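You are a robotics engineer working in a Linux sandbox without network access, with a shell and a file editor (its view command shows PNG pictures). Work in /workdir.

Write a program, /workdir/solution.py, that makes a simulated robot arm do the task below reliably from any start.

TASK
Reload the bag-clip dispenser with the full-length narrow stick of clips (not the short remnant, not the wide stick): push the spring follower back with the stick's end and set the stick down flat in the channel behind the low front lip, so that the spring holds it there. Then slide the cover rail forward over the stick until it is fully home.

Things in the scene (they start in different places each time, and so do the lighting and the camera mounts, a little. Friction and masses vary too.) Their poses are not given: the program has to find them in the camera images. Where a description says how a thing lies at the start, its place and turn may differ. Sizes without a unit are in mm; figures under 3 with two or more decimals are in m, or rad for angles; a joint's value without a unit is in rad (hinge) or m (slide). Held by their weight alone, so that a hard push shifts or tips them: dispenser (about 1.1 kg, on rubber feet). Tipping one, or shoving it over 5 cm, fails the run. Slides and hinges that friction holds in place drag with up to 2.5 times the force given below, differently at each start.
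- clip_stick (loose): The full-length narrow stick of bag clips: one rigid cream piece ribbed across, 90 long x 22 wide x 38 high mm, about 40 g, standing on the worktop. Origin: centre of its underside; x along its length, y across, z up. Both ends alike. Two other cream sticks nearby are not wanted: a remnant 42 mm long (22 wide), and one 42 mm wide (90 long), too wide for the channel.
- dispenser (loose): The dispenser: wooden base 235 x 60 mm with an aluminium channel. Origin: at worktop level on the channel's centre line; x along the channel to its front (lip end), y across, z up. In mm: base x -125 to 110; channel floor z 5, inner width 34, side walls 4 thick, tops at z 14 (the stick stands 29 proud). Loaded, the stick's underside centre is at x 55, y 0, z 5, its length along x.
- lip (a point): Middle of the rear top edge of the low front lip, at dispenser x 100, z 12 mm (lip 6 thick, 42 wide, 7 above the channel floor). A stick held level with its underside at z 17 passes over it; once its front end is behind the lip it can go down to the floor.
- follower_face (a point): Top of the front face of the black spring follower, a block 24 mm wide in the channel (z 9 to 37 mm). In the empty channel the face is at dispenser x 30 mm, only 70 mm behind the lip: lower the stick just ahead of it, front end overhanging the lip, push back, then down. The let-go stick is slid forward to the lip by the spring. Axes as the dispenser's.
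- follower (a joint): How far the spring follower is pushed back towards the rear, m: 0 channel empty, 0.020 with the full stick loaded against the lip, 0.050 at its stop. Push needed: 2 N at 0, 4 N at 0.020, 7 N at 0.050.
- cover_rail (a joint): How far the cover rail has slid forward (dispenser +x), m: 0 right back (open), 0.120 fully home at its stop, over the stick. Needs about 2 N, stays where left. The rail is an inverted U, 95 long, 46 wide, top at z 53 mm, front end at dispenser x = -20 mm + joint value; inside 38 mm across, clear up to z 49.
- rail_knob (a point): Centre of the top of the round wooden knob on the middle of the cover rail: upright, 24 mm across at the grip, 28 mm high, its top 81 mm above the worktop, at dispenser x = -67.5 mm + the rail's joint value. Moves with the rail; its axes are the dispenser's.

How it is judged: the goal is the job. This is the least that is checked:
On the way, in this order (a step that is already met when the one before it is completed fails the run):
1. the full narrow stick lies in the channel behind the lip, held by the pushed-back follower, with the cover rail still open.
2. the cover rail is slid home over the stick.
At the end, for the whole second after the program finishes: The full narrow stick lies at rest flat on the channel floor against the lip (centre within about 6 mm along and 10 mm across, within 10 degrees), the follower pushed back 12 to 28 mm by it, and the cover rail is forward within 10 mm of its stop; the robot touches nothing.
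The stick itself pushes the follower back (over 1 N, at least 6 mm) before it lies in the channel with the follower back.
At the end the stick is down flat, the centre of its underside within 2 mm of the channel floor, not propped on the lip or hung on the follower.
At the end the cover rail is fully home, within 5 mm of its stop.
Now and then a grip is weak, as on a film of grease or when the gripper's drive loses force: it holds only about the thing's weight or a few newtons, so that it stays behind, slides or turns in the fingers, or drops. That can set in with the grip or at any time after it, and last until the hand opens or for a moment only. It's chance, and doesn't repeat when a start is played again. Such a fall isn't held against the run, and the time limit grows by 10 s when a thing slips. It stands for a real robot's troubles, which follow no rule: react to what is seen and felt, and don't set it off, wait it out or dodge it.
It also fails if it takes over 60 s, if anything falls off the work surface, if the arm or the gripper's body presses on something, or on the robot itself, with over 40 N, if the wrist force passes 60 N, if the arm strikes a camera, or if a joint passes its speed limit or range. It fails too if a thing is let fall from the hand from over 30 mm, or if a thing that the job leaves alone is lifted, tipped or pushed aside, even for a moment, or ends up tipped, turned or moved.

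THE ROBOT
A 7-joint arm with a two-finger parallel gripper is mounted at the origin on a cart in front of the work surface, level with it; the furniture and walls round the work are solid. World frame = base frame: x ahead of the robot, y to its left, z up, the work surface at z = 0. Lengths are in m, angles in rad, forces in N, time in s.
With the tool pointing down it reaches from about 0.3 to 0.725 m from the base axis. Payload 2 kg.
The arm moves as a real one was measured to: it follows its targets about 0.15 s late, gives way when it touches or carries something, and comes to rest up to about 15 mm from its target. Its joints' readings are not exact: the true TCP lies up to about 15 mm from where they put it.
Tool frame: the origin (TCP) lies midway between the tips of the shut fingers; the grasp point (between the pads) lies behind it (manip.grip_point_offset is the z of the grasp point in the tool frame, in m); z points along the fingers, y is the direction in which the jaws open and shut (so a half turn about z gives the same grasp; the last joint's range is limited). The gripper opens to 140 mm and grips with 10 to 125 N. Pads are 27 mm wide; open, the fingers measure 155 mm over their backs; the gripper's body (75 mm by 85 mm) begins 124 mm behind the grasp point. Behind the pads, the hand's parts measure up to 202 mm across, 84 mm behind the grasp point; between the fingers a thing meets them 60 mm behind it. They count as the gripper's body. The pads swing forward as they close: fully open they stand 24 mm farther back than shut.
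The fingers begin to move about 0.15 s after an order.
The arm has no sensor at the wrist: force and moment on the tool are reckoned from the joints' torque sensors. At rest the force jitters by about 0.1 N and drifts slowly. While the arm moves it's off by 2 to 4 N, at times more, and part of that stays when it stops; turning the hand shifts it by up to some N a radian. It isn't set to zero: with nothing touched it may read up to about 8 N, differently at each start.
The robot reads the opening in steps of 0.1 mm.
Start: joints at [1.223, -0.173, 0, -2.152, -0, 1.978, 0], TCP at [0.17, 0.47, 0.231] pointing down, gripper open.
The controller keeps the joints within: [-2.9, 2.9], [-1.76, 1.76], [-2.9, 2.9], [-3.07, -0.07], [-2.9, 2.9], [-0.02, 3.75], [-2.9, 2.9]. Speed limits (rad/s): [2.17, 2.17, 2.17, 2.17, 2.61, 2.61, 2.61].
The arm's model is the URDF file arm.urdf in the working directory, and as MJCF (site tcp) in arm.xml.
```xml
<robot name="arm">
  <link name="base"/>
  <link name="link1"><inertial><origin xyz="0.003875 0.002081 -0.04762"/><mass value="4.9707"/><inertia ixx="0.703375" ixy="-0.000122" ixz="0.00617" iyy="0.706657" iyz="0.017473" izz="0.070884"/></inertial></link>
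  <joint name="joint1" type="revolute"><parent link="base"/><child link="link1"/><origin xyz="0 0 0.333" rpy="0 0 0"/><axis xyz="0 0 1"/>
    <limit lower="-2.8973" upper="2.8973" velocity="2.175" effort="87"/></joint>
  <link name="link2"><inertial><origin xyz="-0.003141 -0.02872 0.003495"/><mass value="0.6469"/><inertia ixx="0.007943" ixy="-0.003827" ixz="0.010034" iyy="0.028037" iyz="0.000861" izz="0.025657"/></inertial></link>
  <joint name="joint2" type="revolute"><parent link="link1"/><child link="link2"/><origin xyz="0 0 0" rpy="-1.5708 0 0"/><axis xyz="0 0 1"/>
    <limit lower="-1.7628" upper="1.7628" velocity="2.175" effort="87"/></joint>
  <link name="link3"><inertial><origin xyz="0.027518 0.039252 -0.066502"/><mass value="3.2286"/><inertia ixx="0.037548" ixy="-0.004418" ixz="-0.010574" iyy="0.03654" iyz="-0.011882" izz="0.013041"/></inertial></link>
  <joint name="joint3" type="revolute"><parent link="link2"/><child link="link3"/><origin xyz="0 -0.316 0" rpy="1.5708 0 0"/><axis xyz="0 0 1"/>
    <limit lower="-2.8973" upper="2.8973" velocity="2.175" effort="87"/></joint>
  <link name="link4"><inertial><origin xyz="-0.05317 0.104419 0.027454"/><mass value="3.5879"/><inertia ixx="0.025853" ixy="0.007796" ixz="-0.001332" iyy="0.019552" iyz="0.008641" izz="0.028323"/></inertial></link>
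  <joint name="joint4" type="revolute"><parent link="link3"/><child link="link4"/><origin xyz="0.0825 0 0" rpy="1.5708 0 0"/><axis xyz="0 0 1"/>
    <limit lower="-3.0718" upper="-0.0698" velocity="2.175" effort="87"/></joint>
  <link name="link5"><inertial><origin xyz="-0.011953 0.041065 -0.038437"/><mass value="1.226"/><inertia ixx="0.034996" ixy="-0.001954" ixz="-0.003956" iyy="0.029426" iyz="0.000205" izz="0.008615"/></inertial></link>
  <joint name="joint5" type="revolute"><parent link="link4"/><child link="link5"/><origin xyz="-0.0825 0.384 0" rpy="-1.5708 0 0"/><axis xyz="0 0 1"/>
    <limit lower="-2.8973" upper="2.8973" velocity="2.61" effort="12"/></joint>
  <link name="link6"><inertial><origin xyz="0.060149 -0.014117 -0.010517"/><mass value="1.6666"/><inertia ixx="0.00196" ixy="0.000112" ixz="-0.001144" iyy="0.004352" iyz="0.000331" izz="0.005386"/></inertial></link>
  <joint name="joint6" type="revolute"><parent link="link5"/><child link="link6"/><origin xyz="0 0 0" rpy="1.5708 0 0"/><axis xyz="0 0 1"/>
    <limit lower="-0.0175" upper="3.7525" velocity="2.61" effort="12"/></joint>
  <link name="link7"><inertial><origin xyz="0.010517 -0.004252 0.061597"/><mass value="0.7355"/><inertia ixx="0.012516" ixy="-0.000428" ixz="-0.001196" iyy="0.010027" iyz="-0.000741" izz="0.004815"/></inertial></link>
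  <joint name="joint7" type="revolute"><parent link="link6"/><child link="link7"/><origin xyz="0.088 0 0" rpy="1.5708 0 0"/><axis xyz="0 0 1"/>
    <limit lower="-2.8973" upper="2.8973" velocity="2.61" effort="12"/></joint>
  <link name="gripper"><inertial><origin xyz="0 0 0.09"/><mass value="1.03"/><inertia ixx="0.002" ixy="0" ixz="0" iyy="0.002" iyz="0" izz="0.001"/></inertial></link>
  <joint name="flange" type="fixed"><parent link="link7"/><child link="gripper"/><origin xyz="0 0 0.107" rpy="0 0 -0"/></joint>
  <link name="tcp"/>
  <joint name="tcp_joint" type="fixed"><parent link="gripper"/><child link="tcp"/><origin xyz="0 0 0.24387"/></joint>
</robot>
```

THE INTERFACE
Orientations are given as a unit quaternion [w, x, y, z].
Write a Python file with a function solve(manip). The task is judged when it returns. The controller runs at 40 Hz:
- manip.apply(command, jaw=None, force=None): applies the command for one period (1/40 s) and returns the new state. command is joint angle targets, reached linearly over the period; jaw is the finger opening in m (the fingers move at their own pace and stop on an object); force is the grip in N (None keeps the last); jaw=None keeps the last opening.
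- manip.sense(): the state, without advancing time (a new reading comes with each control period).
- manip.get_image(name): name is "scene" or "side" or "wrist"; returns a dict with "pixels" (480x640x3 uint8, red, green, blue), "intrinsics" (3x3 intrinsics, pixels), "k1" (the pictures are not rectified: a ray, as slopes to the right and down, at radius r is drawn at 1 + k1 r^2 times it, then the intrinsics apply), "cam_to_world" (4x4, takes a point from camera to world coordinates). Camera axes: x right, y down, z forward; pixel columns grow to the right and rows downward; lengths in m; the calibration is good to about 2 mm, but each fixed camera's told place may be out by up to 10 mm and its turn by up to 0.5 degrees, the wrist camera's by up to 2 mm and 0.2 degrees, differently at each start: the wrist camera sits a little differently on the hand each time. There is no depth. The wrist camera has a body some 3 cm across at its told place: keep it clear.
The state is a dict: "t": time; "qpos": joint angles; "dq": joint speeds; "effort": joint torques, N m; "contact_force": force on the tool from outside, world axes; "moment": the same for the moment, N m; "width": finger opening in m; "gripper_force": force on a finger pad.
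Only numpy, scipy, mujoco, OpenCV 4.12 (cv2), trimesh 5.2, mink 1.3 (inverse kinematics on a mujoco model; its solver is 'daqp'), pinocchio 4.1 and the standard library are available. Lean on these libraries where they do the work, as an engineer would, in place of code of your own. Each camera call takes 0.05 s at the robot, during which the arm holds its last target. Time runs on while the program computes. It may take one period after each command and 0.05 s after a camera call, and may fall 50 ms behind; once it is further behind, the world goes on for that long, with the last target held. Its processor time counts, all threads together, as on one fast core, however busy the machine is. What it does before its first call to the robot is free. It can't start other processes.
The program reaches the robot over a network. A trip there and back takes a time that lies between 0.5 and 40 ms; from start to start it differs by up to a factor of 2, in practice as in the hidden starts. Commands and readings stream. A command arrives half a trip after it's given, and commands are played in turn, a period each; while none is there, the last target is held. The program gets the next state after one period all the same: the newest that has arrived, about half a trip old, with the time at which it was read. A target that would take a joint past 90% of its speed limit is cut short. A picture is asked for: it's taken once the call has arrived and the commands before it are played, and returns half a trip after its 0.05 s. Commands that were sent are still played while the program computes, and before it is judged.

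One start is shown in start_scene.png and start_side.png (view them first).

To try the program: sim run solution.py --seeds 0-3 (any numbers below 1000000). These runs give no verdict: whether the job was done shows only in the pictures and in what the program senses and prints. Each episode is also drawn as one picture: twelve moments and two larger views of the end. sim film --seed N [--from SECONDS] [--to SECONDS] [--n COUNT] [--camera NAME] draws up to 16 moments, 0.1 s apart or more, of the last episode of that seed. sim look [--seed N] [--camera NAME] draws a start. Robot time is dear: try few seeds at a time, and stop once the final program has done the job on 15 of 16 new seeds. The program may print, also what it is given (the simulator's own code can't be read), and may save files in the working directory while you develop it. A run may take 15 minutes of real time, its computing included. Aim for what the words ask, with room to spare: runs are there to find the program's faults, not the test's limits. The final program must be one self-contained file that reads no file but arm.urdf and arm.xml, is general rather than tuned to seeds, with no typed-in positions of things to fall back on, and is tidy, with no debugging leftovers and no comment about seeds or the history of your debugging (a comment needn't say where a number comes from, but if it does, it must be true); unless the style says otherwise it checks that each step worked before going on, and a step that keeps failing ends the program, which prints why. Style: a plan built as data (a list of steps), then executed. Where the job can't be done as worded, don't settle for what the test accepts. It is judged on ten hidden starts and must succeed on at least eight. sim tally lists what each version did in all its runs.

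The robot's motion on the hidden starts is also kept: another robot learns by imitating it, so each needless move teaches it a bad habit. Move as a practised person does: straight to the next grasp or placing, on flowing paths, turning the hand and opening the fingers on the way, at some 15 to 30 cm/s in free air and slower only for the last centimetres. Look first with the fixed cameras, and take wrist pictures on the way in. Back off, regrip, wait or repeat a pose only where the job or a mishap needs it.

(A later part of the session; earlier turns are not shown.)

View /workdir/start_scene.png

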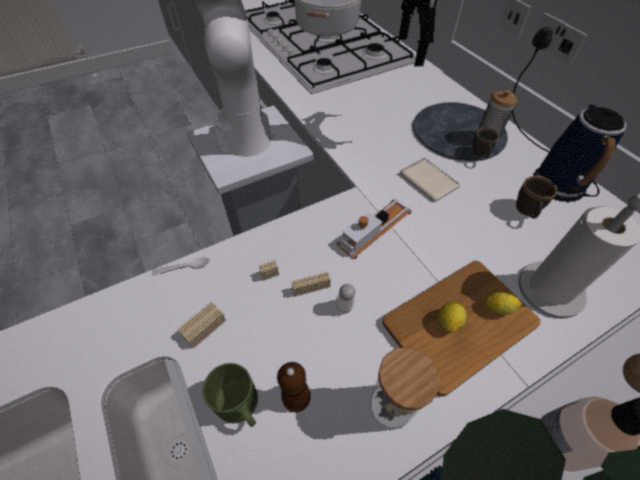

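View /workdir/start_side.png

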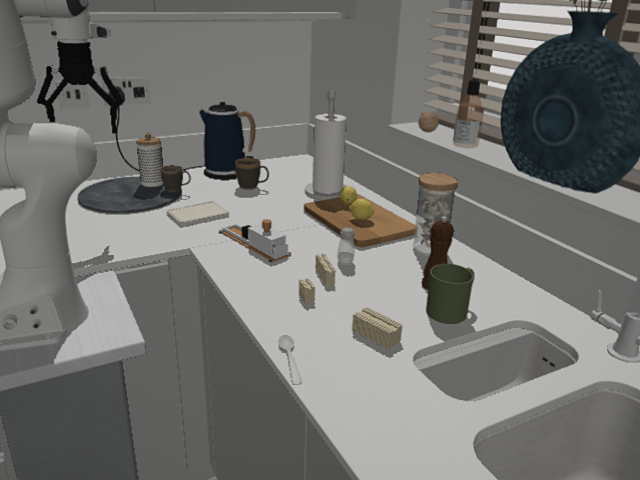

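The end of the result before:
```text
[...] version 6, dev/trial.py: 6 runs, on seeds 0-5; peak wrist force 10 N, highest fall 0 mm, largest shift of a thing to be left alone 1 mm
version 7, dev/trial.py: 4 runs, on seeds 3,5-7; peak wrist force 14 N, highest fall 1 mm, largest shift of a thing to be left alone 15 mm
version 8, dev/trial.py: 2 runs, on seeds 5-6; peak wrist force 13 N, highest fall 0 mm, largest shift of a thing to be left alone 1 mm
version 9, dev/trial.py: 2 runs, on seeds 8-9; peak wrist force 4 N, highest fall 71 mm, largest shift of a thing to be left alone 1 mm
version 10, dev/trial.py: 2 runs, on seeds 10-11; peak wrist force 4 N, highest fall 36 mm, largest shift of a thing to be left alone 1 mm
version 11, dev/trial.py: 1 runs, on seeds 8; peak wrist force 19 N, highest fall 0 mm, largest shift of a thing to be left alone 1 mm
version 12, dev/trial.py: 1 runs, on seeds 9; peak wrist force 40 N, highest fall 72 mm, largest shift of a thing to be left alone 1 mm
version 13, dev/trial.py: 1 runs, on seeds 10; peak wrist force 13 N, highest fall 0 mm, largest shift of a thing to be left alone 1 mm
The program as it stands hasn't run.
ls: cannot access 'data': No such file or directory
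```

View /workdir/start_scene.png

```bash
cd /workdir/dev && python show.py ip 10; tail -120 all.log; ls ../data | head -80; cat v5.py common.py
```

View /workdir/pics/a.png

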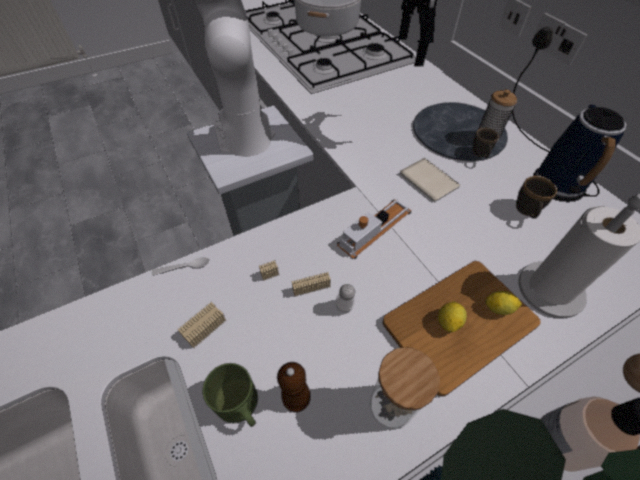

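```text
          disp#7 0.84 [-0.5  0.2  0.4 -0.6  0.2 -5.3 -0. ] [455.  237.2   3. ] rail 6.0
          stick#7 0.95 [-1.2 -0.4  3.4 -0.1  6.8  0.5]
    push_follower failed: the stick slid in the fingers. Next: recover stick.
    9.70 put_down
    12.03 find_stick_again
          stick#8 0.95 [  0.8  -0.2  -8.1 -21.5 -90.8  -2. ]
    12.12 reach_stick
          stick#9 1.00 [  2.1  -0.1 -10.8 -27.2 -70.2 -15.2]
          disp#9 0.86 [-2.2 -0.6 -1.1 -3.8 -0.  -0.5 -0. ] [456.1 235.2   1.9] rail 6.0
          stick#9 0.96 [-1.3 -0.4 -0.4  8.7  1.5 -1.3]
    13.06 press_flat
          {'above': '3.8'}
    press_flat failed: the stick does not go down flat. Next: recover stick.
    14.98 put_down
    16.28 find_stick_again
          stick#10 0.98 [  0.1  -0.3  -8.8 -31.4 -85.3   0.9]
    16.38 reach_stick
          stick#11 0.98 [-0.4 -0.3 -6.5 43.  14.3  4.7]
          disp#11 0.86 [-0.  -0.  -0.  -0.6  0.5 -0.5  0. ] [456.1 235.2   1.8] rail 6.0
          stick#11 1.00 [ 0.8 -0.  -0.4  3.3  1.4  1.8]
    17.33 press_flat
          {'above': '3.8'}
    press_flat failed: the stick does not go down flat. Next: recover stick.
    19.26 put_down
    20.56 find_stick_again
          stick#12 0.98 [  0.6  -0.   -8.9  40.7 -79.3  -0.4]
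    20.65 reach_stick
          stick#13 1.00 [-0.5 -0.2 -6.1 40.3 24.8  8.6]
          disp#13 0.86 [ 0.   0.   0.1  0.6  0.1 -0.1 -0. ] [456.1 235.2   2. ] rail 6.0
          stick#13 1.00 [ 1.  -0.1 -0.3  2.9  1.4  1.9]
    21.59 press_flat
          {'above': '3.7'}
    Giving up: press_flat failed 3 times, last because the stick does not go down flat.
    REC 5348528527
seed 8 drawn, picture: /workdir/pics/film_75_8.png
1 run
== 9 ('carry_stick',1.0,0.3,0.03)
seed 9: ran (18.3 s, 0.05 s of it while the program computed)
  peaks (forces smoothed over 0.04 s; joint_speed as a share of its limit): {'wrist_N': 39.93, 'joint_speed': 0.44}
  printed:
    0.07 survey
    0.30 reach_stick
          stick#3 1.00 [-0.4 -0.3 -0.  27.1  1.3 -0. ]
    3.32 grasp_stick
          stick#4 0.94 [ 3.4  0.9  2.3 -0.9  0.4  0.7]
          {'held': '[4.2 0.9 2.9]', 'centre': '[0.8 0.  0.6]'}
    4.81 carry_stick
    carry_stick failed: the stick slipped out of the fingers. Next: recover stick.
    6.68 put_down
    7.83 find_stick_again
          stick#5 0.89 [  -1.    -1.4   -6.7  -37.1   39.1 -146.6]
    7.93 reach_stick
          stick#6 0.91 [  -0.1   -2.5    0.2   42.   -32.6 -153.6]
    8.88 grasp_stick
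    grasp_stick failed: the fingers met something. Next: recover stick.
    10.16 put_down
    11.56 find_stick_again
          stick#7 0.98 [-1.7 -0.7  1.1 38.3 47.5  4.4]
    11.65 reach_stick
          stick#8 1.00 [-2.5 -1.2  2.7 40.5 18.7 11.2]
    12.59 grasp_stick
    grasp_stick failed: the fingers met something. Next: recover stick.
    13.59 put_down
    14.94 find_stick_again
          stick#9 0.96 [  0.1   0.1  -4.6  37.6 -70.1  31.3]
    15.03 reach_stick
          stick#10 1.00 [  1.2   0.1  -8.2  39.9 -26.7  13.2]
    15.98 grasp_stick
    Giving up: grasp_stick failed 3 times, last because the fingers met something.
    REC 5393124836
seed 9 drawn, picture: /workdir/pics/film_76_9.png
1 run
== 10 ('carry_stick',1.5,0.3,0.03)
seed 10: ran (21.86 s, 0.05 s of it while the program computed)
  peaks (forces smoothed over 0.04 s; joint_speed as a share of its limit): {'wrist_N': 13.37, 'joint_speed': 0.42}
  printed:
    0.07 survey
    0.29 reach_stick
          stick#3 1.00 [ -1.    2.   -0.  -98.5  -0.2   1. ]
    3.42 grasp_stick
          stick#4 0.97 [-0.1 -1.5  1.8  1.4  0.2 -0.5]
          {'held': '[-0.8 -1.5  2.3]', 'centre': '[-0.8 -0.   0.5]'}
    4.91 carry_stick
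    carry_stick failed: the stick slipped out of the fingers. Next: recover stick.
    5.63 put_down
    6.78 find_stick_again
          stick#5 0.98 [ -0.7   0.8  -7.9 -30.2 100.5  39.3]
    6.87 reach_stick
          stick#6 1.00 [ -2.2  -0.3 -11.8 -30.7  45.8   3.6]
    7.81 grasp_stick
          stick#7 0.97 [ 1.2 -1.6 -0.   1.4  0.1 -0.4]
          {'held': '[ 0.9 -1.6  0.3]', 'centre': '[-0.3 -0.   0.3]'}
    9.29 carry_stick
          disp#8 0.99 [  0.4   2.4   2.3   9.9   0.1 -13.2  -2.3] [565.  130.4   2.3] rail 1.7
          stick#8 0.97 [ 0.3  0.1 -0.3  0.6 10.2 -0.7]
    11.65 enter_channel
          disp#9 0.98 [2.8 1.5 0.4 5.9 0.3 0.3 0. ] [564.3 133.5   2.6] rail 1.7
          {'rel': '[79.  -1.  23.7]'}
          stick#9 0.97 [ 0.4  0.2 -0.4 -0.7  7.3 -0.8]
    12.73 push_follower
          disp#10 0.86 [-0.4  0.3  0.7 -0.4  0.2 -7.2 -0. ] [563.9 133.1   3.3] rail 1.7
          stick#10 0.95 [-0.5  0.   1.   0.2  7.7  0.2]
          {'rel': '[51.6 -0.7 15.2]'}
    14.30 set_down
          stick#11 0.97 [-0.7 -0.1  1.3  0.2  5.6  0. ]
          {'rel': '[49.1  2.9  3.4]'}
    15.28 release_stick
          disp#12 0.98 [-0.3 -0.4 -0.4 -0.7  1.8 -1.1  0. ] [564.2 132.7   2.9] rail 1.7
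          stick#12 1.00 [ 0.2  2.2 -0.8 15.1  6.2 -3.4]
    16.02 grip_knob
    17.34 slide_rail
          {'shift': '-0.5', 'sc': '10.'}
    19.45 leave_knob
          disp#14 0.87 [ 1.  -1.1  0.  -2.7  0.9  0.7 -2.5] [564.4 129.5   2.9] rail 122.0
          {'shift': '-4.', 'rail': '124.5', 'scores': '[10. 10.]'}
    20.54 confirm_home
    The stick is loaded and the rail is home.
    REC 5445609457
seed 10 drawn, picture: /workdir/pics/film_77_10.png
1 run
exp_1799213525452623008.pkl
exp_1799213525781122001.pkl
exp_1799213527392172992.pkl
run_4204669290.pkl
run_4206968964.pkl
s0.pkl
s1.pkl
s10.pkl
s11.pkl
s2.pkl
s3.pkl
s4.pkl
s5.pkl
s6.pkl
s7.pkl
s8.pkl
s9.pkl
start_1799213311732293324.pkl
start_1799213312098001925.pkl
start_1799213312240339036.pkl
start_1799213312714241623.pkl
start_1799213321731513246.pkl
start_1799213322547628331.pkl
start_1799213323051370921.pkl
start_1799213323116830069.pkl
start_1799213411252095747.pkl
start_1799213411972322669.pkl
start_1799213413506658153.pkl
start_1799213414376800214.pkl
start_1799213419665216544.pkl
start_1799213421226210831.pkl
start_1799213421526710779.pkl
start_1799213426141239600.pkl
start_1799213427797636042.pkl
start_1799213427941483915.pkl
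start_1799213430400152786.pkl
start_1799213433621983835.pkl
start_1799215175401252560.pkl
start_1799215175458081369.pkl
start_1799215176235501366.pkl
start_1799215176464798571.pkl
start_1799215183981149908.pkl
start_1799215184064599693.pkl
start_1799215184942891648.pkl
start_1799215185934544480.pkl
start_1799215191543483833.pkl
start_1799215192859940161.pkl
start_1799215194034241766.pkl
start_1799215194312284654.pkl
start_1799215202374168002.pkl
start_1799215202391467799.pkl
start_1799215202591889018.pkl
start_1799215203961186818.pkl
start_1799215209284089670.pkl
start_1799215209691507428.pkl
start_1799215210047439889.pkl
start_1799215212201071265.pkl
start_1799215217676573048.pkl
start_1799215218613035885.pkl
start_1799215220030259899.pkl
start_1799215223852045339.pkl
start_1799215226908798811.pkl
start_1799215229075484758.pkl
start_1799215229449365295.pkl
start_1799215234317091381.pkl
start_1799215235811400092.pkl
start_1799215239062574866.pkl
from common import *
from vis import *
import mujoco
np.set_printoptions(precision=1,suppress=True,linewidth=200)
m=mujoco.MjModel.from_xml_path('../arm.xml');dd=mujoco.MjData(m)
def fk(q):
    dd.qpos[:]=q;mujoco.mj_kinematics(m,dd);T=np.eye(4);T[:3,:3]=dd.site_xmat[0].reshape(3,3);T[:3,3]=dd.site_xpos[0];return T
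def plot(series,h=200,w=1200,name=''):
    im=np.full((h,w,3),255,np.uint8);a=np.array(series);lo,hi=a.min(),a.max()
    y=lambda v:(h-10-(v-lo)/(hi-lo+1e-9)*(h-20))
    cv2.line(im,(0,int(y(0))),(w,int(y(0))),(200,200,200))
    for k in range(a.shape[1]):
        cv2.polylines(im,[np.stack([np.arange(len(a))*w/len(a),y(a[:,k])],1).astype(np.int32)],False,[(255,0,0),(0,160,0),(0,0,255),(0,0,0),(200,0,200),(0,180,180),(200,150,0)][k],1,cv2.LINE_AA)
    cv2.putText(im,'%s [%.2f %.2f]'%(name,lo,hi),(5,15),0,0.5,(0,0,0));return im
if __name__=='__main__':
  cols=[]
  for f in sorted(glob.glob('../data/exp_*'))[:2]:
    d=pickle.load(open(f,'rb'));L=d['log']
    P=np.array([l[0][:3] for l in L]);M=np.array([fk(l[2]['qpos'])[:3,3] for l in L]);Q=np.array([l[1] for l in L]);QM=np.array([l[2]['qpos'] for l in L])
    F=np.array([l[2]['contact_force'] for l in L])
    cols.append(np.vstack([plot(P,name='ref',w=950),plot((M[6:]-P[:-6])*1e3,name='err lag6',w=950),plot((QM[6:]-Q[:-6])*1e3,name='qerr mrad',w=950),plot(F,name='F',w=950),plot([[l[2]['width']] for l in L],name='w',w=950)]))
    for im,s,i in d['shots']:
        C=np.linalg.inv(fk(s['qpos']))@im['cam_to_world']
        print(i,'%.3f %.3f'%(L[i-1][2]['t'],s['t']),C[:3,3]*1e3,(M[i-1]-P[i-1])*1e3,(QM[i-1]-Q[i-1])*1e3)
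  save('../pics/a.png',np.hstack(cols))
  v=View(d['scene']);o=[]
  for a in (v.pixels,np.dstack([np.clip(v.yellow*600,0,255)]*3).astype(np.uint8),np.dstack([v.cream()*255]*3)):
    o.append(cv2.resize(a[230:330,160:320],None,fx=5,fy=5,interpolation=cv2.INTER_NEAREST))
  w=d['shots'][8][0]['pixels'];w2=d['shots'][6][0]['pixels'];w3=d['shots'][5][0]['pixels']
  save('../pics/b.png',np.hstack([np.vstack(o),cv2.resize(w[0:375,250:420],None,fx=4,fy=4,interpolation=cv2.INTER_CUBIC),cv2.resize(w2[105:480,250:420],None,fx=4,fy=4,interpolation=cv2.INTER_CUBIC)]))
import numpy as np, cv2, pickle, glob
def project(im,P):
    T=im['cam_to_world'];K=im['intrinsics']
    c=(np.asarray(P)-T[:3,3])@T[:3,:3]
    s=c[...,:2]/c[...,2:]
    s=s*(1+im['k1']*(s**2).sum(-1,keepdims=True))
    return s*[K[0,0],K[1,1]]+K[:2,2]
def top(im,z=0,x=(0.2,0.8),y=(-0.45,0.3),res=0.001):
    X,Y=np.meshgrid(np.arange(x[1],x[0],-res),np.arange(y[1],y[0],-res),indexing='ij')
    uv=project(im,np.stack([X,Y,0*X+z],-1)).astype(np.float32)
    return cv2.remap(im['pixels'],uv[...,0],uv[...,1],cv2.INTER_CUBIC)
def save(p,a): cv2.imwrite(p,np.ascontiguousarray(a[...,::-1]))
```

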